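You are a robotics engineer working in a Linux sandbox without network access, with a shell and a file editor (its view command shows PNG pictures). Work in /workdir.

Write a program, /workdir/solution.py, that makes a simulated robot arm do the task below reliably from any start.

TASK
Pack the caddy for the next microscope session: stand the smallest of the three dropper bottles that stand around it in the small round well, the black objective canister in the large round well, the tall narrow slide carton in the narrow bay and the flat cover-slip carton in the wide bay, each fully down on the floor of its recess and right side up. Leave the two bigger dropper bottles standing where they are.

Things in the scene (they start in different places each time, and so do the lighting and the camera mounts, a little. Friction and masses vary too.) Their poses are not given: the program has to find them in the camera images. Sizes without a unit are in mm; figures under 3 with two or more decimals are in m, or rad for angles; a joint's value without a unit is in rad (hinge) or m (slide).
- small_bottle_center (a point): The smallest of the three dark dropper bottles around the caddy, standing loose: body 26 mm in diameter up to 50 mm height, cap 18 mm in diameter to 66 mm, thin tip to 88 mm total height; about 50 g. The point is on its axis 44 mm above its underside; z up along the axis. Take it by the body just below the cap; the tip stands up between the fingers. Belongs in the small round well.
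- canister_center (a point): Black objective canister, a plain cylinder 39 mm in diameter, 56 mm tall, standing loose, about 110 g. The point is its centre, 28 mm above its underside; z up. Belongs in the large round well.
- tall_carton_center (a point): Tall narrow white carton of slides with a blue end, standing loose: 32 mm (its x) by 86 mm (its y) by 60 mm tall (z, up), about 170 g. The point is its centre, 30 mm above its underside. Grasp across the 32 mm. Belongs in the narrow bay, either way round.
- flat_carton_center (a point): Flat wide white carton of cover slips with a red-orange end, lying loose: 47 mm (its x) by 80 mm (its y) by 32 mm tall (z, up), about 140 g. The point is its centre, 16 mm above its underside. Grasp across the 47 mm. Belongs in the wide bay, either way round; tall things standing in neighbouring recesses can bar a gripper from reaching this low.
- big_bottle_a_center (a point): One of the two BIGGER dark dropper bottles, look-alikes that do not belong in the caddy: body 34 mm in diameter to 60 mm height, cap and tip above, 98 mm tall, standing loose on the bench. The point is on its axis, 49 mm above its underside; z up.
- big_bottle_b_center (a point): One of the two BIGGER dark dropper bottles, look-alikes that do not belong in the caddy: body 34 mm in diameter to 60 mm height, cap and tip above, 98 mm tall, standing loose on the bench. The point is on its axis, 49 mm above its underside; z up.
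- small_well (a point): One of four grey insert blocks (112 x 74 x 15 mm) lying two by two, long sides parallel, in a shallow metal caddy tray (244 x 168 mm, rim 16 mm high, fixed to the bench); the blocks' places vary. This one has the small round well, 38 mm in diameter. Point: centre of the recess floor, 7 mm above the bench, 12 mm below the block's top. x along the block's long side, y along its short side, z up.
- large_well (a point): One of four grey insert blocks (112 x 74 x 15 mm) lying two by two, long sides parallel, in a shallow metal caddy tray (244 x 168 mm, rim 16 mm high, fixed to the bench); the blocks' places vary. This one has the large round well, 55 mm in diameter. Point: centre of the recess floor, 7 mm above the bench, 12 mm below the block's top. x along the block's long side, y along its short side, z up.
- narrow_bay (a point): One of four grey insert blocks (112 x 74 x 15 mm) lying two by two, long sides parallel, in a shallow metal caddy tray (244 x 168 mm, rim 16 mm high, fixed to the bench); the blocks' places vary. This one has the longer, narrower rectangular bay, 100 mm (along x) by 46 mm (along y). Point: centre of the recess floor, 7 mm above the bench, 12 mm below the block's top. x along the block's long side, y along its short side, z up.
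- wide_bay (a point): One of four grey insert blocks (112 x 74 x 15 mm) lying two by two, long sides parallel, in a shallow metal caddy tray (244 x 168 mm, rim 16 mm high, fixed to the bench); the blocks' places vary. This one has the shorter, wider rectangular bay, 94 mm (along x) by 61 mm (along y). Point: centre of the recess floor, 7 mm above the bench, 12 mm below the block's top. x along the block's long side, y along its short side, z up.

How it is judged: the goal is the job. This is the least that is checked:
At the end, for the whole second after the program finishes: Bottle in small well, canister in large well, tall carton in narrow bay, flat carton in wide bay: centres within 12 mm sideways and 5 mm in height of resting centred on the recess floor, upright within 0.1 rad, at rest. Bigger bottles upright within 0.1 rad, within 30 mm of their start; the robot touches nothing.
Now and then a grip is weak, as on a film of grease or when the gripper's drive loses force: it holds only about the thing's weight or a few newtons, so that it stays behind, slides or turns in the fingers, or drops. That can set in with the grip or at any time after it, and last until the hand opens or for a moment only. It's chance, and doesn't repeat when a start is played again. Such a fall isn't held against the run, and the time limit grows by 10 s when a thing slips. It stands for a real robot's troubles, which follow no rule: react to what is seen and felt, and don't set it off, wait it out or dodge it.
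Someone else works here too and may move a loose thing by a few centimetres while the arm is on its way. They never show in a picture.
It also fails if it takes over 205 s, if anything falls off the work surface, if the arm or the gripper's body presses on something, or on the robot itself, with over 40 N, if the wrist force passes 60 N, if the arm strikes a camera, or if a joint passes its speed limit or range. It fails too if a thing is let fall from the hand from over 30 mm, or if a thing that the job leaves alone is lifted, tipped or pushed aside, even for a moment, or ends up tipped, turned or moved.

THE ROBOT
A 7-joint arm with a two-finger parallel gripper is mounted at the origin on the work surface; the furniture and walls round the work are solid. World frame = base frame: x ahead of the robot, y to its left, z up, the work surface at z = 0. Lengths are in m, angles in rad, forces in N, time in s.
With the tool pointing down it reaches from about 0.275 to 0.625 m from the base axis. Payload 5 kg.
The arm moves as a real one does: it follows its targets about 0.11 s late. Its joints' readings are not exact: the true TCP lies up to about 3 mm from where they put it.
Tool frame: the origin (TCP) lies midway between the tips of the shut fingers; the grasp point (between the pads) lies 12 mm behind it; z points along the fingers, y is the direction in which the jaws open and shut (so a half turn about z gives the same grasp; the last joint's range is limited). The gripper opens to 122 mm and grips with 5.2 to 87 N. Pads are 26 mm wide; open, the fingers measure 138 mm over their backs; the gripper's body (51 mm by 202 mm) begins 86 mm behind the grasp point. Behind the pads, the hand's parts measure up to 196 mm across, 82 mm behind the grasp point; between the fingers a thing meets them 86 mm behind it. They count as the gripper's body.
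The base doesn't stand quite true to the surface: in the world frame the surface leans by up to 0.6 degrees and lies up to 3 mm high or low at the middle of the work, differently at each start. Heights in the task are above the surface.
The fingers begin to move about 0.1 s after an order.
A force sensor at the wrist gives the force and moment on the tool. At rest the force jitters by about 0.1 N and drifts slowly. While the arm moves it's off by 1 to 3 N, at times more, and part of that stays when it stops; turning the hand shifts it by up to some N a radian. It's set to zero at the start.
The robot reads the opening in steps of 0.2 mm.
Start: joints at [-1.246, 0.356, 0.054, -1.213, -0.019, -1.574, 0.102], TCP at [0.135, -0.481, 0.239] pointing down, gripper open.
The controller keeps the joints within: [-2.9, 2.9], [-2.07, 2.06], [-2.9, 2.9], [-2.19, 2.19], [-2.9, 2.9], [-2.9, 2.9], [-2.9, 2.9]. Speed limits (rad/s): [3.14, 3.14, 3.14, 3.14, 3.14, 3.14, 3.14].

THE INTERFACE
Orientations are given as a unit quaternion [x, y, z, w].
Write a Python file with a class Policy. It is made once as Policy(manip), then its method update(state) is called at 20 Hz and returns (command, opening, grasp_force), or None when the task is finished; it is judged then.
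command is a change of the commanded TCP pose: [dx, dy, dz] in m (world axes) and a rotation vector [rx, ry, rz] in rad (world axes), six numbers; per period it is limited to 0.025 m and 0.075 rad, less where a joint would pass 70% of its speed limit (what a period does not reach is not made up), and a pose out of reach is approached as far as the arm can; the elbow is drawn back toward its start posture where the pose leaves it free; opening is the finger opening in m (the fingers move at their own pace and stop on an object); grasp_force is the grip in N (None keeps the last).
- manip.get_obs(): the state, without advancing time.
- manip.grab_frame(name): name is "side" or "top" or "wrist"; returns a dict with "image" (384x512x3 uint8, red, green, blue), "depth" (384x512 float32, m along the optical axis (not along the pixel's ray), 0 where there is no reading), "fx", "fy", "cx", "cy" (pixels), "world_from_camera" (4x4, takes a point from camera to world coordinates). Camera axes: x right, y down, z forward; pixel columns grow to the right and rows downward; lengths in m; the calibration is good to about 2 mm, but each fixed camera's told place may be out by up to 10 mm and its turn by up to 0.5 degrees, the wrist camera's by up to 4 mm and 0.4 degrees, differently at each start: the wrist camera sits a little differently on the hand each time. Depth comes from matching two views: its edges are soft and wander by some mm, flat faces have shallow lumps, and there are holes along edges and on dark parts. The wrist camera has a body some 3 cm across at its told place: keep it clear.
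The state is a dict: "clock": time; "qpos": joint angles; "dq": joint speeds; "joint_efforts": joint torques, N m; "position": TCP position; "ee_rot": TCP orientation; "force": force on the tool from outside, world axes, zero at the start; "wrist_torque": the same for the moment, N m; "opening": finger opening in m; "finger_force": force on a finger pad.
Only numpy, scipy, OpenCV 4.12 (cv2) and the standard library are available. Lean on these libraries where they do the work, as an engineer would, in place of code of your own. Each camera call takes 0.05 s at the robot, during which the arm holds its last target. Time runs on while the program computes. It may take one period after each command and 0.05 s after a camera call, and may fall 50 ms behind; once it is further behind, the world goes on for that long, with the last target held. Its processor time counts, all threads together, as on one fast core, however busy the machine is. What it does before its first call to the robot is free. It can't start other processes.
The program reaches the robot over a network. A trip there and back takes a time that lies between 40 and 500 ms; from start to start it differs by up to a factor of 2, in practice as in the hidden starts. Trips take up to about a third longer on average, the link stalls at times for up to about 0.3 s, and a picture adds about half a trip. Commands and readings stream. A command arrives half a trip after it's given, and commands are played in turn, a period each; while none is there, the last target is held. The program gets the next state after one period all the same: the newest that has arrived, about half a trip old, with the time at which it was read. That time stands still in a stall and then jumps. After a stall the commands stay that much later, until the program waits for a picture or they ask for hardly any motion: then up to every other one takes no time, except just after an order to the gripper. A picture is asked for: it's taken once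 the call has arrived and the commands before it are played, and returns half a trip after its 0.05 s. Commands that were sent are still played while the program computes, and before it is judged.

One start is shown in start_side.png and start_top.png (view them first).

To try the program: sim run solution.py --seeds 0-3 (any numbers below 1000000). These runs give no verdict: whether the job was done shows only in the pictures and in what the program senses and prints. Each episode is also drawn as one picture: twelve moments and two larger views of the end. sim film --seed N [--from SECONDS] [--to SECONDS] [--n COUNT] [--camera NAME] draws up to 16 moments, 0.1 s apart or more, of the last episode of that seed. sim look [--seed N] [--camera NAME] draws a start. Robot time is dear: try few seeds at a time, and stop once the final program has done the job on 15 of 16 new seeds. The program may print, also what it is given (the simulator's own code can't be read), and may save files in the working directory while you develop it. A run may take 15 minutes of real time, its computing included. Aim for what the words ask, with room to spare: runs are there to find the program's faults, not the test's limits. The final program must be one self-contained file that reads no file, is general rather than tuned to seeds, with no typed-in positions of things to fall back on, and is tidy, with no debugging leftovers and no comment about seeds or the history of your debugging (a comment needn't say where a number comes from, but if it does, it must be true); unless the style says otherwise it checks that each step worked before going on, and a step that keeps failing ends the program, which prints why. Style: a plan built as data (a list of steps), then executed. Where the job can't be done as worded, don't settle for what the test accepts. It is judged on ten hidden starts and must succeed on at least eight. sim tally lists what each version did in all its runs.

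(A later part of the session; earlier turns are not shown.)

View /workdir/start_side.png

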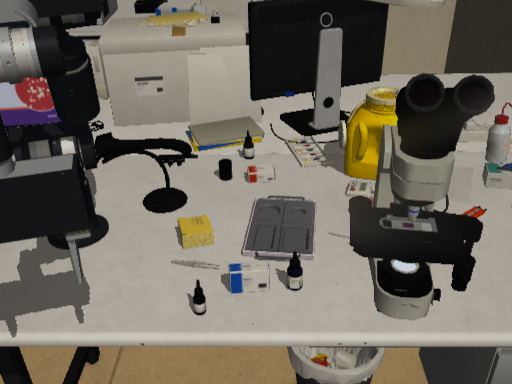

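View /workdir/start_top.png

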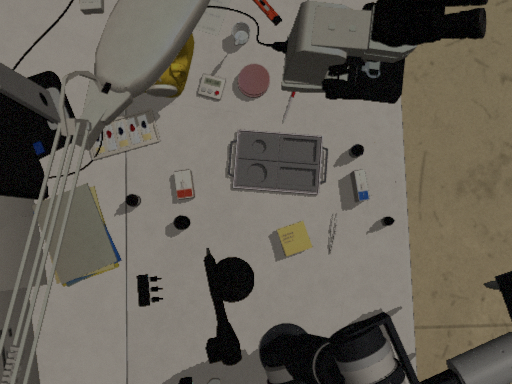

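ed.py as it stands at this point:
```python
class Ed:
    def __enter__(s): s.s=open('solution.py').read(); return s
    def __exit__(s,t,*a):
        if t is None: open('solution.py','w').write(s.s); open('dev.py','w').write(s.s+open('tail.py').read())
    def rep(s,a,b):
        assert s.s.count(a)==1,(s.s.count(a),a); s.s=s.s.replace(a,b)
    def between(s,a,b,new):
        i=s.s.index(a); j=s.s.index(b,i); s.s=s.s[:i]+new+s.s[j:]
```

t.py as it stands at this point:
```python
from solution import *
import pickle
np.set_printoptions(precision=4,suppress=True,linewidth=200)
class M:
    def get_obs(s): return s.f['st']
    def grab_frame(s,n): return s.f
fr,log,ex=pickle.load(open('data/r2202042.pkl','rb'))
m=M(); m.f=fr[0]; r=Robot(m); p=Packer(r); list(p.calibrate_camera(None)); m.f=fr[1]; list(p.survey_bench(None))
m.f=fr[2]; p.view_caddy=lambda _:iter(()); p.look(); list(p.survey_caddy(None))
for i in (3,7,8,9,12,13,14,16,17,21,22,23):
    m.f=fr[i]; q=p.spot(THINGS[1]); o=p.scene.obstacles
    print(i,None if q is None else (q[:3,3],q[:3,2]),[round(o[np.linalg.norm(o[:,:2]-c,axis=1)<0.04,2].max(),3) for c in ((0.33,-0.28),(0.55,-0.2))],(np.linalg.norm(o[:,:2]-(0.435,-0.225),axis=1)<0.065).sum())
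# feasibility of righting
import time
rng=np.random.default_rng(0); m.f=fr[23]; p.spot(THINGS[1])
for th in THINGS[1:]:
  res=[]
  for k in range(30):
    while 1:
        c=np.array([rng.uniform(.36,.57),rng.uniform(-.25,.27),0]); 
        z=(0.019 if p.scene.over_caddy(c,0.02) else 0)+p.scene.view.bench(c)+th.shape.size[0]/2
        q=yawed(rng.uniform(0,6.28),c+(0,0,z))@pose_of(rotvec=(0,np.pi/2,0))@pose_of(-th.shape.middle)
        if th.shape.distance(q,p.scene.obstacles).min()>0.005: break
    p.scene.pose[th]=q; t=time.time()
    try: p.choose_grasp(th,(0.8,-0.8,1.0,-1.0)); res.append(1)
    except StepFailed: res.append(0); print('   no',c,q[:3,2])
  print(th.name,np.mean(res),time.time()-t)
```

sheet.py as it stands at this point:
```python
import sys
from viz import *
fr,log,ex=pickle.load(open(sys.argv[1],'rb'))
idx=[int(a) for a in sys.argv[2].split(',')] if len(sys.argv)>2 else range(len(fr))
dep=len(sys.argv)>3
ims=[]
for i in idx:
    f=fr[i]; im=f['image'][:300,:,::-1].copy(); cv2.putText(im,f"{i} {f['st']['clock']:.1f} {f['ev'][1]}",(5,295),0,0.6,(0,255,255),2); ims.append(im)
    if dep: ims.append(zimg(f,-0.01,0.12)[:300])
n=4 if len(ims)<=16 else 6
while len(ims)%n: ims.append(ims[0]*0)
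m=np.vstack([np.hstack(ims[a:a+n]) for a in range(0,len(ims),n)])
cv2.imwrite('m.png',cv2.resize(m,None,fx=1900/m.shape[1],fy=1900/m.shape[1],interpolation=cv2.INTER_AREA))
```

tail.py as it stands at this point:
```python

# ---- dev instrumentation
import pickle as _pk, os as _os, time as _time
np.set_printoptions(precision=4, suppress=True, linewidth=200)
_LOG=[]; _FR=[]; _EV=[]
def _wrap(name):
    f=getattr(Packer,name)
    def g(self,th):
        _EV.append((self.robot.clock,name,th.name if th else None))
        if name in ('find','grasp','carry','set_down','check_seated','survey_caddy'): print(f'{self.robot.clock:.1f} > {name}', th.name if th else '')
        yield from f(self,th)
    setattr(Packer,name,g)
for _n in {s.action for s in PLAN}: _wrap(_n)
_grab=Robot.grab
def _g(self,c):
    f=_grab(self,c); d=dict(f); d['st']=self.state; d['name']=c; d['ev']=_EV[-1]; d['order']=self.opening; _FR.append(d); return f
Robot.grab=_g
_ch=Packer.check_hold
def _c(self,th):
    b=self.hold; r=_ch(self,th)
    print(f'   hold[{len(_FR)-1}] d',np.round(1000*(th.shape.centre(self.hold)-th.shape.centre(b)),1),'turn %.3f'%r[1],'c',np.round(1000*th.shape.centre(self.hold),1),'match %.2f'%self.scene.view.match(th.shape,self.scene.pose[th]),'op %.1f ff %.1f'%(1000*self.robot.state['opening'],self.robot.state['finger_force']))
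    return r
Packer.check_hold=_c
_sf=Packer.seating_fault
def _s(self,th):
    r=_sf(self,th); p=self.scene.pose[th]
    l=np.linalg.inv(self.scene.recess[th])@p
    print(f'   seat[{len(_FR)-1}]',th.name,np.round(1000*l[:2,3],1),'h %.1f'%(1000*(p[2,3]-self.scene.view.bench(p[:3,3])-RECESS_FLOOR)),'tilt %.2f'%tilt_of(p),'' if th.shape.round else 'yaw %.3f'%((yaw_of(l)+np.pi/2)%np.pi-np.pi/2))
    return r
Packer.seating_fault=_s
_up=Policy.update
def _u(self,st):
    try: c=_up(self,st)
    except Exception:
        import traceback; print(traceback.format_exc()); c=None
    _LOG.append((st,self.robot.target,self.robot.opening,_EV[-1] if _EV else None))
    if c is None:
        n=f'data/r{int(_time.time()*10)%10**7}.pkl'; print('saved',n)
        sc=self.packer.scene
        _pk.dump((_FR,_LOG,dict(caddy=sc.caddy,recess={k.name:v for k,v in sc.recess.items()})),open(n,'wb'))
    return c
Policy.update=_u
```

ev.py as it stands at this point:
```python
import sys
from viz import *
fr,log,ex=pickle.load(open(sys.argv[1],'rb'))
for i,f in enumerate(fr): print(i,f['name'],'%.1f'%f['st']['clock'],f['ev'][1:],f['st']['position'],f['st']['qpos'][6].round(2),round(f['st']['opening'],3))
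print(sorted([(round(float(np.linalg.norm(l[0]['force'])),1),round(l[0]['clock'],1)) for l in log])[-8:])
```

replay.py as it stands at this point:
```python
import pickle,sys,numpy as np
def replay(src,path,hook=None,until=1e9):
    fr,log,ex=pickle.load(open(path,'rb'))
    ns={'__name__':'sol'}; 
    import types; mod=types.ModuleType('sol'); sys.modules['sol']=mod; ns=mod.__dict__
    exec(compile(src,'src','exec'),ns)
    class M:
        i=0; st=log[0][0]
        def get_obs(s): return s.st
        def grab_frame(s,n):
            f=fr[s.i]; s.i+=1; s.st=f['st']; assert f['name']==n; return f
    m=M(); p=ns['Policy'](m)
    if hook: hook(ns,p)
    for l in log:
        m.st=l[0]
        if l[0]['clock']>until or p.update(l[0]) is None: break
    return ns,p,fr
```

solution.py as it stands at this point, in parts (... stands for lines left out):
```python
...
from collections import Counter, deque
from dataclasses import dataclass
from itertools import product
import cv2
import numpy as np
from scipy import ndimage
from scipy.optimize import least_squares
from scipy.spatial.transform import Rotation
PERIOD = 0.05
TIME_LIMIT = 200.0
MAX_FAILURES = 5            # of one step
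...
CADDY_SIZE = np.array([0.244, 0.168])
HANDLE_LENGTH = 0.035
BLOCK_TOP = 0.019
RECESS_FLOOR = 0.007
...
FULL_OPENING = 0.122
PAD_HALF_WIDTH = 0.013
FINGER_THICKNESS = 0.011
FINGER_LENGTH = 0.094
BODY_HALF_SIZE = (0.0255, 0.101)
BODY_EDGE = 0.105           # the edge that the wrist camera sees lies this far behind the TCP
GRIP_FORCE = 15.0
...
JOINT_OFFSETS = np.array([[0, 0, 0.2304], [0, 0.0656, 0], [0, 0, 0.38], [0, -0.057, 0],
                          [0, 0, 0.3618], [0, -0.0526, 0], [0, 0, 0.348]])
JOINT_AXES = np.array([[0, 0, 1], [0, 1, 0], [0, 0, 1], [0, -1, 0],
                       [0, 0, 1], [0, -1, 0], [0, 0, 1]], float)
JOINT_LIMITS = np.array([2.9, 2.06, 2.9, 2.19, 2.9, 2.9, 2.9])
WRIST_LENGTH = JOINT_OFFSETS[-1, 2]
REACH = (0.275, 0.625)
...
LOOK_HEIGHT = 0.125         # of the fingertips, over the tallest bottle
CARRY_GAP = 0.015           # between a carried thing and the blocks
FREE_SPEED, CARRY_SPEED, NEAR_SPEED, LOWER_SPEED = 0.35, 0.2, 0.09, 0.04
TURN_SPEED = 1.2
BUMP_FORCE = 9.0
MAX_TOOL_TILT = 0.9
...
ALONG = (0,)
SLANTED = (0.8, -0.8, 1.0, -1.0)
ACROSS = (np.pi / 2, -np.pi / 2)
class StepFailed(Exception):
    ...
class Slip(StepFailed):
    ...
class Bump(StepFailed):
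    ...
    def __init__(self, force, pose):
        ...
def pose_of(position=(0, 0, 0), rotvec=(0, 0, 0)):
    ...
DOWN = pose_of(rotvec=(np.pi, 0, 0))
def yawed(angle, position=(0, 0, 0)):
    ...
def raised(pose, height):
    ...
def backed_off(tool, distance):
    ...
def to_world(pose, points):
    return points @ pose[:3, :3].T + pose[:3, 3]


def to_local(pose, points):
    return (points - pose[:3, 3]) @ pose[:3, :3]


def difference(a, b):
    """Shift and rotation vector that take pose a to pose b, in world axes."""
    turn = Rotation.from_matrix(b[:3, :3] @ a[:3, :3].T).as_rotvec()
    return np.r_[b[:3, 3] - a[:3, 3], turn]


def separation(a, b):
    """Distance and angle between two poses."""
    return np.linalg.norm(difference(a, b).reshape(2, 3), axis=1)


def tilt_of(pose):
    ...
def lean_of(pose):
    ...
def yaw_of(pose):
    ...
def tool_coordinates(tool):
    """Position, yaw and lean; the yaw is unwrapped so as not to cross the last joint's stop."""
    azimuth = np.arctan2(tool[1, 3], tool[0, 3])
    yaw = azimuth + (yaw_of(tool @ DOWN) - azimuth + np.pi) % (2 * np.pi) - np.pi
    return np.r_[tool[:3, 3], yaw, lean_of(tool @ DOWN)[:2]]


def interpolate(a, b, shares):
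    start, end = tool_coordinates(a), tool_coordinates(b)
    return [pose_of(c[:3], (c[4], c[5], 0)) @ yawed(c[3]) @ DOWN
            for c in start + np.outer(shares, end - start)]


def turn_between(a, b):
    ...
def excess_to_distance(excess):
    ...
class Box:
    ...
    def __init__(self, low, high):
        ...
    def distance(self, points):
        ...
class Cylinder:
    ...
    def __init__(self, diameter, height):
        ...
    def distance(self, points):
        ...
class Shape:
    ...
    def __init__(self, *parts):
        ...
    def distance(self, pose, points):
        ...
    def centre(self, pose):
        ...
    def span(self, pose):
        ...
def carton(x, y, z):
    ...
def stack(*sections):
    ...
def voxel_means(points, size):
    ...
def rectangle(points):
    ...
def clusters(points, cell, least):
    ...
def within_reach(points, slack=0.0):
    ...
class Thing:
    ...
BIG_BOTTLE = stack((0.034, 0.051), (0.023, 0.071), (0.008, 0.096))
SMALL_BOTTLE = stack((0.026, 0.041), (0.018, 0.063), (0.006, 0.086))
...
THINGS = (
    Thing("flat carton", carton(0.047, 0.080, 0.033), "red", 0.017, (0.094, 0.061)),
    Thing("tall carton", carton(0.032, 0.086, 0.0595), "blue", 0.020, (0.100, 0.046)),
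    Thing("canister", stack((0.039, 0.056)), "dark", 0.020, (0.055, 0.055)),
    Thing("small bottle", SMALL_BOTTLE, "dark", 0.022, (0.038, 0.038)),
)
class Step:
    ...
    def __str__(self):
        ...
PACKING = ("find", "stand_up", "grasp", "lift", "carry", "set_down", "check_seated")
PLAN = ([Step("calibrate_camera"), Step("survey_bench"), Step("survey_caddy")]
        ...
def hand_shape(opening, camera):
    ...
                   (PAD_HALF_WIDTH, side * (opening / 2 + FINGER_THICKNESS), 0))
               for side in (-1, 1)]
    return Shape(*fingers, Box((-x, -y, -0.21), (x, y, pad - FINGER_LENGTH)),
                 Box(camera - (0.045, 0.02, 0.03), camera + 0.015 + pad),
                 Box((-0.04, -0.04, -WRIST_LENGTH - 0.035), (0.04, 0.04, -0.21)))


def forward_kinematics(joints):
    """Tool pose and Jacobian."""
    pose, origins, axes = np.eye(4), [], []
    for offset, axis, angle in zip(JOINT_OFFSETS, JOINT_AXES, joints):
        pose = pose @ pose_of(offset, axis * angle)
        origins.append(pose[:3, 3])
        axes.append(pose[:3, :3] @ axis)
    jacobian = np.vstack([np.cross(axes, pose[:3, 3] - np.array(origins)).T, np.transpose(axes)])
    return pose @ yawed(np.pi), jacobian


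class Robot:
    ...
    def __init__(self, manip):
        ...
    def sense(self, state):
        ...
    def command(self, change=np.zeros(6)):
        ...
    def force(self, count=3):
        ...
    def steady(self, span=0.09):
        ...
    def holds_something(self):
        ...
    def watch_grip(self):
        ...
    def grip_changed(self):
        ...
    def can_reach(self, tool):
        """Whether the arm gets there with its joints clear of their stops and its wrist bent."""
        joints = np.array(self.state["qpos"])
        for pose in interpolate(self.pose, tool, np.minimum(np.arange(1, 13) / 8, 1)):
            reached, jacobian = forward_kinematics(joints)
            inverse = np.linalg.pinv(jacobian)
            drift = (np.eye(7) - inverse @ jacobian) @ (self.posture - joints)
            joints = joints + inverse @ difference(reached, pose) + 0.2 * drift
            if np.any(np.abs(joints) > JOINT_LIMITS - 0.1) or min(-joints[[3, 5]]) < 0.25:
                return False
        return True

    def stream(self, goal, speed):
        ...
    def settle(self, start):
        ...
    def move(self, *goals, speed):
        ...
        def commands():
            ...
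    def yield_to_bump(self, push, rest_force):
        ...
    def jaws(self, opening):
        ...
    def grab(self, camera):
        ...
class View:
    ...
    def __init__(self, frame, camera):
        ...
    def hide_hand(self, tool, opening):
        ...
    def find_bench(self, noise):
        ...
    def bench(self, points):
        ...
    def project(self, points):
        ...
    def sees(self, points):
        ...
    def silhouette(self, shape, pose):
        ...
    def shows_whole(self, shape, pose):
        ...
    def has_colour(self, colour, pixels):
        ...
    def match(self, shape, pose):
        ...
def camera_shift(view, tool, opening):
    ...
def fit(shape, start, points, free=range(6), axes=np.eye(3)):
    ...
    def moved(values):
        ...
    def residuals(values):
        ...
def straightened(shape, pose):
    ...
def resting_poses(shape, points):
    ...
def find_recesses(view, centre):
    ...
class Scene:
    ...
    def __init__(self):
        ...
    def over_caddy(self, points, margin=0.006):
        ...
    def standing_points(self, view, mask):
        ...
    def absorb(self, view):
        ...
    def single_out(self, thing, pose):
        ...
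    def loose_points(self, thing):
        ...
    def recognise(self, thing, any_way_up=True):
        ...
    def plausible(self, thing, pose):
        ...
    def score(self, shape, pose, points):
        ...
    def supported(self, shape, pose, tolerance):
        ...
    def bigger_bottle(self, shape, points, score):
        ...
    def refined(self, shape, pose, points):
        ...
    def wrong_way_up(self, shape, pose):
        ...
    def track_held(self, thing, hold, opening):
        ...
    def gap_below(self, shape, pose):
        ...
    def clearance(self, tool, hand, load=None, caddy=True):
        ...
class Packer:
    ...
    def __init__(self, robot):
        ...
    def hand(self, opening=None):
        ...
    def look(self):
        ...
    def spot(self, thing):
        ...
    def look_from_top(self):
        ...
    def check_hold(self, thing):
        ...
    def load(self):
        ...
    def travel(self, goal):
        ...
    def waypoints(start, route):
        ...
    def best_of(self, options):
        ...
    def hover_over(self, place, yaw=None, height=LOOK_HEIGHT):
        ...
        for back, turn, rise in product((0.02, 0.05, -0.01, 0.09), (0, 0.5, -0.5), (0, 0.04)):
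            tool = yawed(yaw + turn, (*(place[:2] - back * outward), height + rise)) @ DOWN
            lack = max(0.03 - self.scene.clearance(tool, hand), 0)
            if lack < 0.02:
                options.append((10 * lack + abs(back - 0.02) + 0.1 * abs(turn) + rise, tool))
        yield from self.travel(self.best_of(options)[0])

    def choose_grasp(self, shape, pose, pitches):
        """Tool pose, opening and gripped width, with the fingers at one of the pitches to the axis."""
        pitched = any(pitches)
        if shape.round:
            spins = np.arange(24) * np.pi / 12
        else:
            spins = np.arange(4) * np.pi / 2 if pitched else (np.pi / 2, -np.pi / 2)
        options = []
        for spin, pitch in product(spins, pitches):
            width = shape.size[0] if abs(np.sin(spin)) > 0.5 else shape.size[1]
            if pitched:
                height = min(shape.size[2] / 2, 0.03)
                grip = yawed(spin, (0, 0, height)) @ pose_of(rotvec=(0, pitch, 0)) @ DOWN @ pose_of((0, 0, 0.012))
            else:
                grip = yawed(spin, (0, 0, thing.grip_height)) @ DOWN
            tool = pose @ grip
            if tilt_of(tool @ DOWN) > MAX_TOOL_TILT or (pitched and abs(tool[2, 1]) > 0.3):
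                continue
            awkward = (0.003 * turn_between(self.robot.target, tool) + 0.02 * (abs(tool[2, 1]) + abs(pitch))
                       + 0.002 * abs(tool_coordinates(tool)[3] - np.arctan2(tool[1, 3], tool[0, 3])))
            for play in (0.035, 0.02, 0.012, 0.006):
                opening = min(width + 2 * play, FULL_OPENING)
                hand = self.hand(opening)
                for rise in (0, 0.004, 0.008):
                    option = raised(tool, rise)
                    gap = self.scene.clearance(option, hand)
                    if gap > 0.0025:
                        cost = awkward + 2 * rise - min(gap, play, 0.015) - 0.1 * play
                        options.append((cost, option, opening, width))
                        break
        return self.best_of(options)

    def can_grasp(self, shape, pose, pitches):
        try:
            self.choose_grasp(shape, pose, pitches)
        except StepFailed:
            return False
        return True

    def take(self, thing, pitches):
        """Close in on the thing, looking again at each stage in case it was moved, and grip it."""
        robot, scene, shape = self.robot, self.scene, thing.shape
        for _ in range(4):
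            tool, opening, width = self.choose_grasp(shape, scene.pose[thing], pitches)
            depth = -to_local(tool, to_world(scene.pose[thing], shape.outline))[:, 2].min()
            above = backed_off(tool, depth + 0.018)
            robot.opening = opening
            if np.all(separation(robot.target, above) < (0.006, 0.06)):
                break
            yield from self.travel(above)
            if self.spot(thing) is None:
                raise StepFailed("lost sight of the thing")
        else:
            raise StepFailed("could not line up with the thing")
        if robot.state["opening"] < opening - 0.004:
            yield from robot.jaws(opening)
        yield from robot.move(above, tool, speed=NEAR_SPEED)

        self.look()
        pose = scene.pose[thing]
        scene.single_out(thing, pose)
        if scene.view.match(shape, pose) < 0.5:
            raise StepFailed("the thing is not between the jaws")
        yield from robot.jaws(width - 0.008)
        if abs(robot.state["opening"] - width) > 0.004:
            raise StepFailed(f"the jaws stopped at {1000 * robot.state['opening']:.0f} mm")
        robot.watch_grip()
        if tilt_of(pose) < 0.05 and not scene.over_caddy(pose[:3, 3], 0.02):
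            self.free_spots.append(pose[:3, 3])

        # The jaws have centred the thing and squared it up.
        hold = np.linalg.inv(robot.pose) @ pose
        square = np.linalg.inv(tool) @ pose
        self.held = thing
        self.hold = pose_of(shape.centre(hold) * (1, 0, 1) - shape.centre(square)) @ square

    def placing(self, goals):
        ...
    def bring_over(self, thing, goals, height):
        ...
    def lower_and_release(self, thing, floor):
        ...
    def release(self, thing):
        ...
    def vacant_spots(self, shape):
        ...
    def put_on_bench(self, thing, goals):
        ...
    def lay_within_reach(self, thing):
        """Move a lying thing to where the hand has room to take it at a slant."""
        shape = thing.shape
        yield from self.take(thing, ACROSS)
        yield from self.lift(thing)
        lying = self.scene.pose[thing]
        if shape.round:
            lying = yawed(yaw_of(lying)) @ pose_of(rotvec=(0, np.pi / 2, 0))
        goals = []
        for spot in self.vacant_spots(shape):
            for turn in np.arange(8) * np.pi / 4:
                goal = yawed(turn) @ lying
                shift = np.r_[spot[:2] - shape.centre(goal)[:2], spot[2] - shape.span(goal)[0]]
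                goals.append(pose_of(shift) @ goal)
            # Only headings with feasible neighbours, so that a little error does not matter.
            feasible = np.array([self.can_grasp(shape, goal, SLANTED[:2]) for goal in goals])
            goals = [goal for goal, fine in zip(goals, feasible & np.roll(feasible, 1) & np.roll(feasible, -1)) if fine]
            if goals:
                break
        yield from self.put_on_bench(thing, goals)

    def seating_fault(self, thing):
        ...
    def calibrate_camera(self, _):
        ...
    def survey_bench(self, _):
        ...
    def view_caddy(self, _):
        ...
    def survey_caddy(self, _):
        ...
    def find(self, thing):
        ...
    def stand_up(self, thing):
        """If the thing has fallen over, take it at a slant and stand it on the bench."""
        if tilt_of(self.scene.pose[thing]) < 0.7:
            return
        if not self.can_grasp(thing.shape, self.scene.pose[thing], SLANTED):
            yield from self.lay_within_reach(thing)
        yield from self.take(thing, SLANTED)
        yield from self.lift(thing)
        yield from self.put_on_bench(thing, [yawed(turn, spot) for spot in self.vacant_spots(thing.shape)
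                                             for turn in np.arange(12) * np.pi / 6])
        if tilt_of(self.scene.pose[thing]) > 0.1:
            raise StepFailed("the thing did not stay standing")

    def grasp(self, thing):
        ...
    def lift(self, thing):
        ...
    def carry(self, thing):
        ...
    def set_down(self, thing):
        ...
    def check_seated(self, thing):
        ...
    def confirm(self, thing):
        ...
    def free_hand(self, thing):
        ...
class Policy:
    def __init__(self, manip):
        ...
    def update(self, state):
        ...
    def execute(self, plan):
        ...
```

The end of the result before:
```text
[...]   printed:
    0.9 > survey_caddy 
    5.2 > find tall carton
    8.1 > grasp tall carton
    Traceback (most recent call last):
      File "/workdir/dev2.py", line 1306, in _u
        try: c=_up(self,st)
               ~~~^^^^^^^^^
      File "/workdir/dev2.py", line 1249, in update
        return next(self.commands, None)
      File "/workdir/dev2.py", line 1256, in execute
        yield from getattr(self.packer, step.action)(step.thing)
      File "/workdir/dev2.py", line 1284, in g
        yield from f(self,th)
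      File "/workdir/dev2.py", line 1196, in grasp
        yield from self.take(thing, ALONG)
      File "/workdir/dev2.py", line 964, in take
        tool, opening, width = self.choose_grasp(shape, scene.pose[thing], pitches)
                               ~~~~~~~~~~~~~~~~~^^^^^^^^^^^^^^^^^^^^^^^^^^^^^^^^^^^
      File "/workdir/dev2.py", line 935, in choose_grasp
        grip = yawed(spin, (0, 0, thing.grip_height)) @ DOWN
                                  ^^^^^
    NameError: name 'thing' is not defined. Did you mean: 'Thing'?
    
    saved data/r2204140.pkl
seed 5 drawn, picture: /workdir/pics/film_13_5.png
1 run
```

```bash
cd /workdir; python3 - <<'E'
from ed import Ed
with Ed() as e:
    e.rep('def choose_grasp(self, shape, pose, pitches):','def choose_grasp(self, thing, pose, pitches):')
    e.rep('        pitched = any(pitches)\n','        shape, pitched = thing.shape, any(pitches)\n')
    e.rep('self.choose_grasp(shape, scene.pose','self.choose_grasp(thing, scene.pose')
    e.rep('def can_grasp(self, shape,','def can_grasp(self, thing,')
    e.rep('self.choose_grasp(shape, pose','self.choose_grasp(thing, pose')
    e.rep('self.can_grasp(shape, goal','self.can_grasp(thing, goal')
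    e.rep('self.can_grasp(thing.shape,','self.can_grasp(thing,')
E
python3 -m pyflakes solution.py 2>&1 | head -3; cat dev.py topple.py > dev2.py; sim run dev2.py --seeds 5
```

```text
seed 5: stopped at 175.47 s: the program stopped with an error, or used up its computing time (175.47 s, 4.02 s of it while the program computed)
  peaks (forces smoothed over 0.04 s; joint_speed as a share of its limit): {'wrist_N': 25.55, 'joint_speed': 0.68}
  printed:
    Traceback (most recent call last):
      File "/workdir/dev2.py", line 1313, in _u
        _pk.dump((_FR,_LOG,dict(caddy=sc.caddy,recess={k.name:v for k,v in sc.recess.items()})),open(n,'wb'))
        ~~~~~~~~^^^^^^^^^^^^^^^^^^^^^^^^^^^^^^^^^^^^^^^^^^^^^^^^^^^^^^^^^^^^^^^^^^^^^^^^^^^^^^^^^^^^^^^^^^^^^
    OSError: [Errno 27] File too large
    0.9 > survey_caddy 
    5.2 > find tall carton
    8.1 > grasp tall carton
       hold[7] d [0.  0.  0.4] turn 0.000 c [ 0.4  0.  -9.6] match 0.98 op 30.3 ff 14.6
    TOPPLE tall carton top toward [0.0694 0.6396 0.7656] reach True 0.0021390514288918833
    21.4 s: carry (tall carton) failed: toppled on purpose
    22.9 > find tall carton
    26.0 > grasp tall carton
       hold[13] d [0.  0.  0.4] turn 0.000 c [-0.1  0.  -9.5] match 0.98 op 30.3 ff 14.6
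    37.1 > carry tall carton
       hold[14] d [0. 0. 0.] turn 0.000 c [-0.1  0.  -9.5] match 0.98 op 30.3 ff 14.6
    41.4 > set_down tall carton
    44.8 > check_seated tall carton
       seat[15] tall carton [-1.5 -0.1] h -0.3 tilt 0.00 yaw 0.026
    45.4 > find canister
    52.4 > grasp canister
       hold[21] d [ 0.  -0.   0.3] turn 0.000 c [ 0.2 -0.  -7.8] match 1.00 op 38.8 ff 15.0
    TOPPLE canister top toward [-0.622  -0.1667  0.765 ] reach False -0.026756979598837237
    64.9 s: carry (canister) failed: bumped into something with 12 N
       hold[22] d [-0.  0. -0.] turn 0.000 c [ 0.2  0.  -7.9] match 1.00 op 38.8 ff 15.0
    68.8 > find canister
    71.2 > grasp canister
       hold[26] d [ 0.  -0.   0.3] turn 0.000 c [ 0.1 -0.  -7.6] match 0.99 op 38.8 ff 15.0
    78.2 > carry canister
       hold[27] d [ 0.  0. -0.] turn 0.000 c [ 0.1 -0.  -7.7] match 0.99 op 38.8 ff 15.0
    83.5 > set_down canister
    86.9 > check_seated canister
       seat[28] canister [-0.1  0.1] h -0.4 tilt 0.00 
    87.5 > find small bottle
    93.4 > grasp small bottle
       hold[33] d [0.  0.  0.2] turn 0.000 c [  0.9   0.  -21.1] match 0.98 op 24.2 ff 15.0
    TOPPLE small bottle top toward [-0.5579  0.3223  0.7648] reach False 0.016305726167659566
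    105.8 s: carry (small bottle) failed: toppled on purpose
    108.4 > find small bottle
       hold[38] d [ 0.  -0.   0.3] turn 0.000 c [-13.2  -0.   -7.7] match 0.98 op 24.2 ff 15.0
       hold[39] d [-0.   0.  -0.1] turn 0.000 c [-13.2  -0.   -7.8] match 0.99 op 24.2 ff 15.0
    127.5 > find small bottle
       hold[43] d [-0.  -0.  -0.5] turn 0.000 c [-15.5  -0.  -13.3] match 0.98 op 24.2 ff 15.0
       hold[44] d [-0.   0.   0.2] turn 0.000 c [-15.5   0.  -13.1] match 0.98 op 24.2 ff 15.0
    152.4 > find small bottle
    156.8 > grasp small bottle
       hold[48] d [ 0.  -0.   1.1] turn 0.000 c [ -0.1  -0.  -19.9] match 0.99 op 24.2 ff 15.0
    163.9 > carry small bottle
       hold[49] d [0.  0.  0.2] turn 0.000 c [ -0.1   0.  -19.7] match 0.99 op 24.2 ff 15.0
    169.0 > set_down small bottle
    172.7 > check_seated small bottle
       seat[50] small bottle [-0.4 -0.4] h 0.1 tilt 0.00 
       seat[51] tall carton [2.6 2.3] h -0.4 tilt 0.00 yaw 0.029
       seat[51] canister [0.6 0.4] h -0.4 tilt 0.00 
       seat[51] small bottle [-1.  -0.4] h -0.5 tilt 0.00 
    175.3 s: the caddy is packed.
    saved data/r2205537.pkl
seed 5 drawn, picture: /workdir/pics/film_14_5.png
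1 run
```

```bash
cd /workdir; rm -f data/r2205537.pkl; python3 - <<'E'
s=open('tail.py').read()
s=s.replace("_pk.dump((_FR,_LOG,","for _i,_f in enumerate(_FR): _pk.dump(_f,open(n+f'.{_i}','wb'))\n        _pk.dump((len(_FR),_LOG,")
s=s.replace("    if c is None:\n","    if st['clock']>203 and c is not None: print('DEV CUT'); c=None\n    if c is None:\n")
open('tail.py','w').write(s)
open('viz.py','a').write('''
def load(n):
    fr,log,ex=pickle.load(open(n,'rb'))
    if isinstance(fr,int): fr=[pickle.load(open(f'{n}.{i}','rb')) for i in range(fr)]
    return fr,log,ex
''')
for f in ('sheet.py','tr.py','ev.py'):
    t=open(f).read().replace("pickle.load(open(sys.argv[1],'rb'))","load(sys.argv[1])"); open(f,'w').write(t)
t=open('replay.py').read().replace("pickle.load(open(path,'rb'))","__import__('viz').load(path)"); open('replay.py','w').write(t)
from ed import Ed
with Ed(): pass
E
cat > drop.py <<'E'

_D={'todo':None,'n':None,'left':0}
_carry=Packer.carry
def _tc(self,th):
    if _D['todo'] is None:
        _D['rng']=np.random.default_rng(int(abs(self.scene.caddy[0,3])*1e6)+SALT)
        _D['todo']=set(WHICH)
    if th.name in _D['todo']:
        _D['todo'].discard(th.name); _D['n']=int(_D['rng'].integers(12,55))
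    yield from _carry(self,th)
    _D['n']=None
Packer.carry=_tc
_cmd=Robot.command
def _cm(self,change=np.zeros(6)):
    c=_cmd(self,change)
    if _D['n'] is not None:
        _D['n']-=1
        if _D['n']<=0: _D['n']=None; _D['left']=6; _D['w']=self.state['opening']+0.004; print(f'{self.clock:.1f} DROP at',self.target[:3,3])
    if _D['left']>0: _D['left']-=1; return c[0],_D['w'],c[2]
    return c
Robot.command=_cm
E
(cat dev.py; echo "SALT=0; WHICH=[t.name for t in THINGS]"; cat drop.py) > dev2.py; sim run dev2.py --seeds 8-10 | grep -v -e 'seat\[' -e '> set_d' -e '> check'; df -h . | tail -1
```

```text
seed 8: ran (105.47 s, 1.07 s of it while the program computed)
  peaks (forces smoothed over 0.04 s; joint_speed as a share of its limit): {'wrist_N': 6.65, 'joint_speed': 0.49}; upsets: ['small_bottle was moved 16 mm at 36.7 s']
  printed:
    0.9 > survey_caddy 
    5.2 > find flat carton
    8.4 > grasp flat carton
       hold[6] d [0. 0. 0.] turn 0.000 c [-0.7  0.   0.9] match 0.99 op 46.1 ff 15.0
    14.7 > carry flat carton
    16.4 DROP at [0.5674 0.1197 0.0504]
    17.7 s: the grip gave way on the flat carton
    18.3 s: carry (flat carton) failed: the thing is no longer in the fingers
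    20.3 > find flat carton
    22.7 > grasp flat carton
       hold[12] d [ 0.  -0.  -0.3] turn 0.000 c [ 0.1 -0.  -2. ] match 0.99 op 46.1 ff 15.0
    29.3 > carry flat carton
       hold[13] d [ 0.  -0.  -0.1] turn 0.000 c [ 0.1 -0.  -2. ] match 0.99 op 46.1 ff 15.0
    36.0 > find tall carton
    38.6 > grasp tall carton
       hold[18] d [0.  0.  0.1] turn 0.000 c [-0.3  0.  -9.4] match 0.99 op 29.9 ff 15.0
    45.2 > carry tall carton
    45.2 s: carry (tall carton) failed: the hand has no room or reach there
       hold[19] d [ 0.  0. -0.] turn 0.000 c [-0.3  0.  -9.4] match 0.99 op 29.9 ff 15.0
    47.6 DROP at [ 0.4355 -0.2222  0.0515]
    48.7 > find tall carton
    50.2 > grasp tall carton
       hold[23] d [0.  0.  0.1] turn 0.000 c [-0.3  0.  -9.4] match 0.99 op 29.9 ff 15.0
    56.4 > carry tall carton
    56.4 s: carry (tall carton) failed: the hand has no room or reach there
       hold[24] d [ 0. -0. -0.] turn 0.000 c [-0.3  0.  -9.5] match 0.99 op 29.9 ff 15.0
    60.1 > find tall carton
    61.7 > grasp tall carton
       hold[28] d [0.  0.  0.2] turn 0.000 c [-0.   0.  -9.5] match 0.99 op 29.9 ff 14.9
    67.9 > carry tall carton
    67.9 s: carry (tall carton) failed: the hand has no room or reach there
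       hold[29] d [0. 0. 0.] turn 0.000 c [-0.   0.  -9.5] match 0.99 op 29.9 ff 14.9
    71.7 > find tall carton
    73.2 > grasp tall carton
       hold[33] d [0.  0.  0.3] turn 0.000 c [-0.1  0.  -9.4] match 0.99 op 29.9 ff 14.9
    79.4 > carry tall carton
    79.4 s: carry (tall carton) failed: the hand has no room or reach there
       hold[34] d [ 0. -0. -0.] turn 0.000 c [-0.1  0.  -9.4] match 0.99 op 29.9 ff 14.9
    83.0 > find tall carton
    84.5 > grasp tall carton
       hold[38] d [ 8.8  0.  46.2] turn 1.560 c [ 8.6  0.  36.6] match 0.92 op 29.6 ff 10.6
    90.6 s: lift (tall carton) failed: the thing slid 47 mm and turned 1.56 rad
       hold[39] d [0.  0.  0.1] turn 0.000 c [ 8.6  0.  36.7] match 0.93 op 29.6 ff 10.6
    92.7 > find tall carton
    94.2 > grasp tall carton
       hold[43] d [0.  0.  0.2] turn 0.000 c [ 0.1  0.  -9.5] match 0.98 op 30.1 ff 14.8
    100.4 > carry tall carton
    100.4 s: carry (tall carton) failed: the hand has no room or reach there
       hold[44] d [ 0. -0. -0.] turn 0.000 c [ 0.1  0.  -9.5] match 0.99 op 30.1 ff 14.8
    Giving up: carry (tall carton) keeps failing.
    saved data/r2208792.pkl
seed 9: ran (204.76 s, 7.17 s of it while the program computed)
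  peaks (forces smoothed over 0.04 s; joint_speed as a share of its limit): {'wrist_N': 5.68, 'joint_speed': 0.62}; upsets: ['small_bottle was moved 22 mm at 3.1 s']
  printed:
    1.2 > survey_caddy 
    6.0 > find flat carton
    8.8 > grasp flat carton
       hold[6] d [ 0.  -0.   1.5] turn 0.000 c [-0.6 -0.   2.4] match 1.00 op 46.1 ff 15.0
    16.4 > carry flat carton
    17.4 DROP at [ 0.5195 -0.1182  0.0512]
    19.5 s: the grip gave way on the flat carton
    20.3 s: carry (flat carton) failed: the thing is no longer in the fingers
    23.0 > find flat carton
    26.5 > grasp flat carton
       hold[12] d [-0.   0.   0.2] turn 0.000 c [0.2 0.  0.6] match 0.99 op 46.1 ff 15.0
    35.7 > carry flat carton
       hold[13] d [0. 0. 0.] turn 0.000 c [0.2 0.  0.6] match 0.99 op 46.1 ff 15.0
    44.3 > find tall carton
    48.3 > grasp tall carton
       hold[18] d [ 0.  -0.   0.2] turn 0.000 c [  0.3  -0.  -10.2] match 0.99 op 29.9 ff 14.9
    56.4 > carry tall carton
    57.3 DROP at [0.464  0.2527 0.0831]
    59.4 s: the grip gave way on the tall carton
    60.3 s: carry (tall carton) failed: the thing is no longer in the fingers
    63.1 > find tall carton
    65.6 > grasp tall carton
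       hold[24] d [ 0.  -0.   0.4] turn 0.000 c [ 0.1 -0.  -9.4] match 0.99 op 29.9 ff 15.0
    73.6 > carry tall carton
    73.6 s: carry (tall carton) failed: no clear route
       hold[25] d [ 0.  -0.  -0.1] turn 0.000 c [ 0.1 -0.  -9.5] match 0.99 op 29.9 ff 15.0
    78.1 > find tall carton
    80.0 > grasp tall carton
       hold[29] d [ 0.  -0.   0.2] turn 0.000 c [ 0.  -0.  -9.5] match 0.99 op 29.9 ff 14.9
    87.8 > carry tall carton
       hold[30] d [0. 0. 0.] turn 0.000 c [ 0.   0.  -9.5] match 0.99 op 29.9 ff 14.9
    97.4 > find canister
    105.7 > grasp canister
       hold[36] d [0.  0.  0.1] turn 0.000 c [-0.3  0.  -7.9] match 1.00 op 38.8 ff 15.0
    114.2 > carry canister
    117.6 DROP at [0.4314 0.0955 0.1036]
    119.5 s: the grip gave way on the canister
    120.2 s: carry (canister) failed: the thing is no longer in the fingers
    123.0 > find canister
       hold[42] d [-0.  -0.  -0.1] turn 0.000 c [ -0.   -0.  -12.3] match 1.00 op 38.8 ff 15.0
       hold[43] d [0.  0.  0.1] turn 0.000 c [ -0.    0.  -12.2] match 1.00 op 38.8 ff 15.0
    145.7 > find canister
       hold[47] d [-0.  -0.   0.3] turn 0.000 c [ 2.8 -0.  -8.7] match 1.00 op 38.8 ff 14.9
       hold[48] d [-0.  -0.  -0.1] turn 0.000 c [ 2.8 -0.  -8.8] match 1.00 op 38.8 ff 14.9
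    170.8 > find canister
    175.3 > grasp canister
    184.3 s: grasp (canister) failed: could not line up with the thing
    186.1 > find canister
    188.2 > grasp canister
       hold[57] d [0.  0.  0.1] turn 0.000 c [ 0.1  0.  -7.8] match 1.00 op 38.8 ff 15.0
    196.2 > carry canister
       hold[58] d [-0.  0. -0.] turn 0.000 c [ 0.1  0.  -7.8] match 1.00 op 38.8 ff 15.0
    DEV CUT
    saved data/r2209497.pkl
seed 10: ran (204.7 s, 5.94 s of it while the program computed)
  peaks (forces smoothed over 0.04 s; joint_speed as a share of its limit): {'wrist_N': 6.08, 'joint_speed': 0.58}
  printed:
    0.9 > survey_caddy 
    5.9 > find flat carton
    9.2 > grasp flat carton
    15.4 s: lift (flat carton) failed: the grip gave way
    17.9 > find flat carton
    19.7 > grasp flat carton
       hold[10] d [ 0.  0. -0.] turn 0.000 c [0.1 0.  0.5] match 0.99 op 46.3 ff 14.9
    26.6 > carry flat carton
    29.0 DROP at [ 0.4911 -0.0451  0.0656]
    30.3 s: the grip gave way on the flat carton
    30.9 s: carry (flat carton) failed: the thing is no longer in the fingers
    33.5 > find flat carton
    37.1 > grasp flat carton
       hold[16] d [ 0.   0.  -0.1] turn 0.000 c [-0.   0.   0.4] match 0.99 op 46.1 ff 15.0
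    45.7 > carry flat carton
    45.7 s: carry (flat carton) failed: the hand has no room or reach there
       hold[17] d [ 0. -0.  0.] turn 0.000 c [-0.  -0.   0.4] match 0.99 op 46.1 ff 15.0
    49.3 > find flat carton
    52.5 > grasp flat carton
       hold[21] d [ 0.   0.  -0.2] turn 0.000 c [0.  0.  0.3] match 1.00 op 46.1 ff 15.0
    60.9 > carry flat carton
    60.9 s: carry (flat carton) failed: the hand has no room or reach there
       hold[22] d [0. 0. 0.] turn 0.000 c [0.  0.  0.4] match 1.00 op 46.1 ff 15.0
    65.0 > find flat carton
    68.4 > grasp flat carton
       hold[26] d [ 0.   0.  -0.2] turn 0.000 c [-0.   0.   0.3] match 0.99 op 46.1 ff 15.0
    76.7 > carry flat carton
       hold[27] d [ 0. -0.  0.] turn 0.000 c [-0.   0.   0.3] match 0.99 op 46.1 ff 15.0
    82.2 > find tall carton
    85.1 > grasp tall carton
       hold[32] d [0.  0.  0.2] turn 0.000 c [-0.1  0.  -8.8] match 0.99 op 29.9 ff 15.0
    92.3 > carry tall carton
    95.1 DROP at [0.5041 0.0675 0.0553]
    96.1 s: the grip gave way on the tall carton
       hold[33] d [ 0.   0.  26.2] turn 0.000 c [-0.1  0.  17.4] match 0.98 op 30.1 ff 14.7
    96.6 s: carry (tall carton) failed: the thing has slid down through the fingers
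       hold[34] d [ 0. -0. -0.] turn 0.000 c [-0.1  0.  17.3] match 0.98 op 30.1 ff 14.7
    99.1 > find tall carton
    102.7 > grasp tall carton
       hold[38] d [ 0.  -0.  -0.1] turn 0.000 c [-0.  -0.  -9.8] match 0.99 op 29.9 ff 14.9
    111.1 > carry tall carton
    111.1 s: carry (tall carton) failed: the hand has no room or reach there
       hold[39] d [ 0. -0.  0.] turn 0.000 c [-0.  -0.  -9.8] match 0.99 op 29.9 ff 14.9
    115.3 > find tall carton
    118.5 > grasp tall carton
       hold[43] d [ 0.  -0.  -0.2] turn 0.000 c [ 0.  -0.  -9.9] match 0.99 op 29.9 ff 14.9
    127.0 > carry tall carton
       hold[44] d [0. 0. 0.] turn 0.000 c [ 0.   0.  -9.9] match 0.99 op 29.9 ff 14.9
    132.7 > find canister
    136.7 > grasp canister
       hold[50] d [ 0. -0.  0.] turn 0.000 c [ 0.1 -0.  -8. ] match 1.00 op 38.8 ff 15.0
    146.2 > carry canister
    147.7 DROP at [ 0.5608 -0.0867  0.0833]
    149.2 s: the grip gave way on the canister
    149.8 s: carry (canister) failed: the thing is no longer in the fingers
    152.6 > find canister
       hold[56] d [ 0.  -0.  -0.1] turn 0.000 c [ 1.6 -0.  -8.5] match 1.00 op 38.8 ff 15.0
    163.5 s: stand_up (canister) failed: the hand has no room or reach there
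       hold[57] d [ 0.  -0.  -0.2] turn 0.000 c [ 1.6 -0.  -8.7] match 1.00 op 38.8 ff 15.0
    168.1 > find canister
       hold[61] d [ 0.   0.  -0.2] turn 0.000 c [ 1.4  0.  -8.6] match 1.00 op 38.8 ff 15.0
    181.1 s: stand_up (canister) failed: the hand has no room or reach there
       hold[62] d [ 0. -0.  0.] turn 0.000 c [ 1.4 -0.  -8.6] match 1.00 op 38.8 ff 15.0
    185.5 > find canister
       hold[66] d [-0.   0.  -0.2] turn 0.000 c [ 1.3  0.  -8.6] match 0.99 op 38.8 ff 15.0
    198.7 s: stand_up (canister) failed: the hand has no room or reach there
       hold[67] d [ 0.  0. -0.] turn 0.000 c [ 1.3  0.  -8.6] match 1.00 op 38.8 ff 15.0
    DEV CUT
    saved data/r2209529.pkl
seed 8 drawn, picture: /workdir/pics/film_17_8.png
seed 9 drawn, picture: /workdir/pics/film_17_9.png
seed 10 drawn, picture: /workdir/pics/film_17_10.png
3 run
/dev/vda        252G  3.1G   79G   4% /
```

```bash
cd /workdir; cat > t.py <<'E'
from replay import *
import io,contextlib
def run(path,times):
  out=[]
  def hook(ns,p):
    P=ns['Packer']; f=P.placing; R=ns['Robot']
    def reach(r,tool):
        joints = np.array(r.state["qpos"]); o=[]
        for pose in ns['interpolate'](r.pose, tool, np.minimum(np.arange(1, 13) / 8, 1)):
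            reached, jacobian = ns['forward_kinematics'](joints)
            inverse = np.linalg.pinv(jacobian)
            drift = (np.eye(7) - inverse @ jacobian) @ (r.posture - joints)
            joints = joints + inverse @ ns['difference'](reached, pose) + 0.2 * drift; o.append(joints)
        return np.round(o[7],2)
    def g(self,goals):
        if any(abs(self.robot.clock-t)<0.3 for t in times):
          out.append(f'--- {self.robot.clock} {len(goals)} {self.free_spots}')
          for goal in goals[:12]:
            tool=goal@np.linalg.inv(self.hold); h=self.hand(self.robot.state["opening"] + 0.02)
            o=self.scene.obstacles; d=h.distance(tool,o)
            out.append(f"{tool[:3,3]} {tool[:3,2]} clr {self.scene.clearance(tool,h,caddy=False):.4f} {o[d.argmin()]} {d.min():.4f} bench {self.scene.view.bench(o[d.argmin()]):.4f} {self.robot.can_reach(tool)} {reach(self.robot,tool)}")
        return f(self,goals)
    P.placing=g
  with contextlib.redirect_stdout(io.StringIO()): replay(open('dev2.py').read(),path,hook,max(times)+0.5)
  print('\n'.join(out))
run('data/r2208792.pkl',[45.2]); run('data/r2209529.pkl',[45.7,111.1,163.5])
E
python3 t.py; python3 sheet.py data/r2209497.pkl 24,25,37,38,39,40,41,44,45,46,49,50,51,52,53,54; python3 ev.py data/r2209497.pkl | sed -n 20,60p
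```

View /workdir/m.png

```text
--- 45.1583 2 [array([ 0.461 ,  0.2568, -0.0009]), array([ 0.4345, -0.2219, -0.0006])]
[0.4684 0.091  0.0261] [ 0.  0. -1.] clr -0.0050 [0.4377 0.0874 0.0351] -0.0050 bench -0.0004 True [-0.34  0.4   0.8  -1.87 -0.33 -1.01 -1.04]
[0.4685 0.0904 0.0261] [-0. -0. -1.] clr -0.0050 [0.4377 0.0874 0.0351] -0.0050 bench -0.0004 True [ 0.12  0.43  0.21 -1.73 -0.1  -0.99  1.88]
--- 45.7 2 [array([ 0.4374, -0.2271, -0.    ]), array([ 0.4363, -0.2261,  0.0001])]
[ 0.4911 -0.0453  0.0235] [ 0. -0. -1.] clr -0.0011 [ 0.533  -0.0404  0.0246] -0.0011 bench -0.0005 True [-0.5   0.44  0.65 -1.78 -0.31 -1.02 -1.2 ]
[ 0.4911 -0.0453  0.0235] [-0.  0. -1.] clr -0.0011 [ 0.533  -0.0404  0.0246] -0.0011 bench -0.0005 True [-0.01  0.5   0.01 -1.62 -0.01 -1.01  1.68]
--- 111.1417 2 [array([ 0.4374, -0.2271, -0.    ]), array([ 0.4363, -0.2261,  0.0001]), array([0.4528, 0.2579, 0.0017])]
[0.5041 0.0675 0.0273] [ 0. -0. -1.] clr 0.0009 [0.5336 0.0784 0.0319] 0.0009 bench -0.0000 True [-0.3   0.47  0.69 -1.73 -0.34 -1.06 -0.96]
[0.5041 0.0674 0.0273] [-0.  0. -1.] clr 0.0010 [0.5336 0.0784 0.0319] 0.0010 bench -0.0000 True [ 0.2   0.53  0.03 -1.57 -0.02 -1.04  1.91]
--- 163.5333 0 [array([ 0.4374, -0.2271, -0.    ]), array([ 0.4363, -0.2261,  0.0001]), array([0.4528, 0.2579, 0.0017]), array([ 0.5428, -0.2015, -0.0008])]
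19 wrist 60.3 ('carry', 'tall carton') [0.4987 0.1903 0.0831] -0.25 0.024
20 wrist 61.0 ('carry', 'tall carton') [0.4984 0.1901 0.0831] -0.25 0.024
21 wrist 65.6 ('find', 'tall carton') [0.4801 0.1833 0.125 ] 0.26 0.122
22 wrist 67.9 ('grasp', 'tall carton') [0.4843 0.2531 0.0761] 0.32 0.102
23 wrist 70.5 ('grasp', 'tall carton') [0.4826 0.254  0.0185] 0.33 0.072
24 wrist 73.6 ('lift', 'tall carton') [0.4824 0.2541 0.0529] 0.33 0.03
25 wrist 74.3 ('carry', 'tall carton') [0.4825 0.2539 0.053 ] 0.33 0.03
26 wrist 80.0 ('find', 'tall carton') [0.4644 0.2447 0.125 ] 0.34 0.122
27 wrist 82.2 ('grasp', 'tall carton') [0.4829 0.2543 0.0759] 0.32 0.102
28 wrist 84.7 ('grasp', 'tall carton') [0.4825 0.2546 0.0185] 0.31 0.072
29 wrist 87.8 ('lift', 'tall carton') [0.4825 0.2546 0.0532] 0.31 0.03
30 wrist 92.8 ('carry', 'tall carton') [0.5666 0.0685 0.0528] -1.4 0.03
31 wrist 97.3 ('check_seated', 'tall carton') [0.5665 0.0691 0.0851] -1.43 0.05
32 wrist 101.8 ('find', 'canister') [ 0.5485 -0.1939  0.1249] -0.12 0.122
33 wrist 105.7 ('find', 'canister') [0.3429 0.2657 0.125 ] 0.45 0.122
34 wrist 108.5 ('grasp', 'canister') [0.3516 0.2665 0.0734] 0.23 0.109
35 wrist 111.0 ('grasp', 'canister') [0.3508 0.267  0.0188] 0.22 0.109
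36 wrist 114.2 ('lift', 'canister') [0.3515 0.2676 0.0533] 0.21 0.039
37 wrist 120.2 ('carry', 'canister') [0.474  0.0054 0.1036] -1.37 0.031
38 wrist 120.9 ('carry', 'canister') [0.4732 0.0049 0.1029] -1.37 0.031
39 wrist 126.8 ('find', 'canister') [0.4533 0.0045 0.1254] 0.07 0.122
40 wrist 129.4 ('stand_up', 'canister') [ 0.3927 -0.0223  0.057 ] -0.1 0.109
41 wrist 131.8 ('stand_up', 'canister') [ 0.3925 -0.0229  0.0071] -0.1 0.079
42 wrist 134.8 ('lift', 'canister') [ 0.3925 -0.023   0.0412] -0.09 0.039
43 wrist 141.1 ('lift', 'canister') [0.4546 0.2688 0.0397] -1.77 0.039
44 wrist 150.2 ('find', 'canister') [0.4392 0.2557 0.1249] 0.3 0.122
45 wrist 154.4 ('find', 'canister') [0.4845 0.2435 0.057 ] 0.97 0.109
46 wrist 157.9 ('find', 'canister') [0.4507 0.2715 0.0134] 0.95 0.109
47 wrist 161.0 ('lift', 'canister') [0.4507 0.2719 0.0484] 0.99 0.039
48 wrist 165.9 ('lift', 'canister') [0.4566 0.2701 0.0528] -1.91 0.039
49 wrist 175.3 ('find', 'canister') [0.4392 0.2558 0.1248] 0.34 0.122
50 wrist 177.4 ('grasp', 'canister') [0.4566 0.2621 0.0721] 0.34 0.109
51 wrist 179.7 ('grasp', 'canister') [0.4573 0.2638 0.0729] 0.6 0.109
52 wrist 182.3 ('grasp', 'canister') [0.4563 0.2634 0.0719] 0.86 0.109
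53 wrist 184.3 ('grasp', 'canister') [0.4568 0.263  0.0735] 0.61 0.109
54 wrist 188.2 ('find', 'canister') [0.4395 0.2531 0.1257] 0.36 0.122
55 wrist 190.6 ('grasp', 'canister') [0.4562 0.2617 0.0715] 0.36 0.109
56 wrist 193.0 ('grasp', 'canister') [0.4565 0.2642 0.0189] 0.36 0.109
57 wrist 196.2 ('lift', 'canister') [0.4567 0.2641 0.0535] 0.35 0.039
58 wrist 201.6 ('carry', 'canister') [ 0.4983 -0.0498  0.0528] -0.38 0.039
[(4.1, 54.5), (4.3, 36.9), (4.4, 58.2), (4.7, 54.6), (5.1, 37.4), (5.9, 151.9), (7.0, 103.9), (7.7, 58.2)]
```

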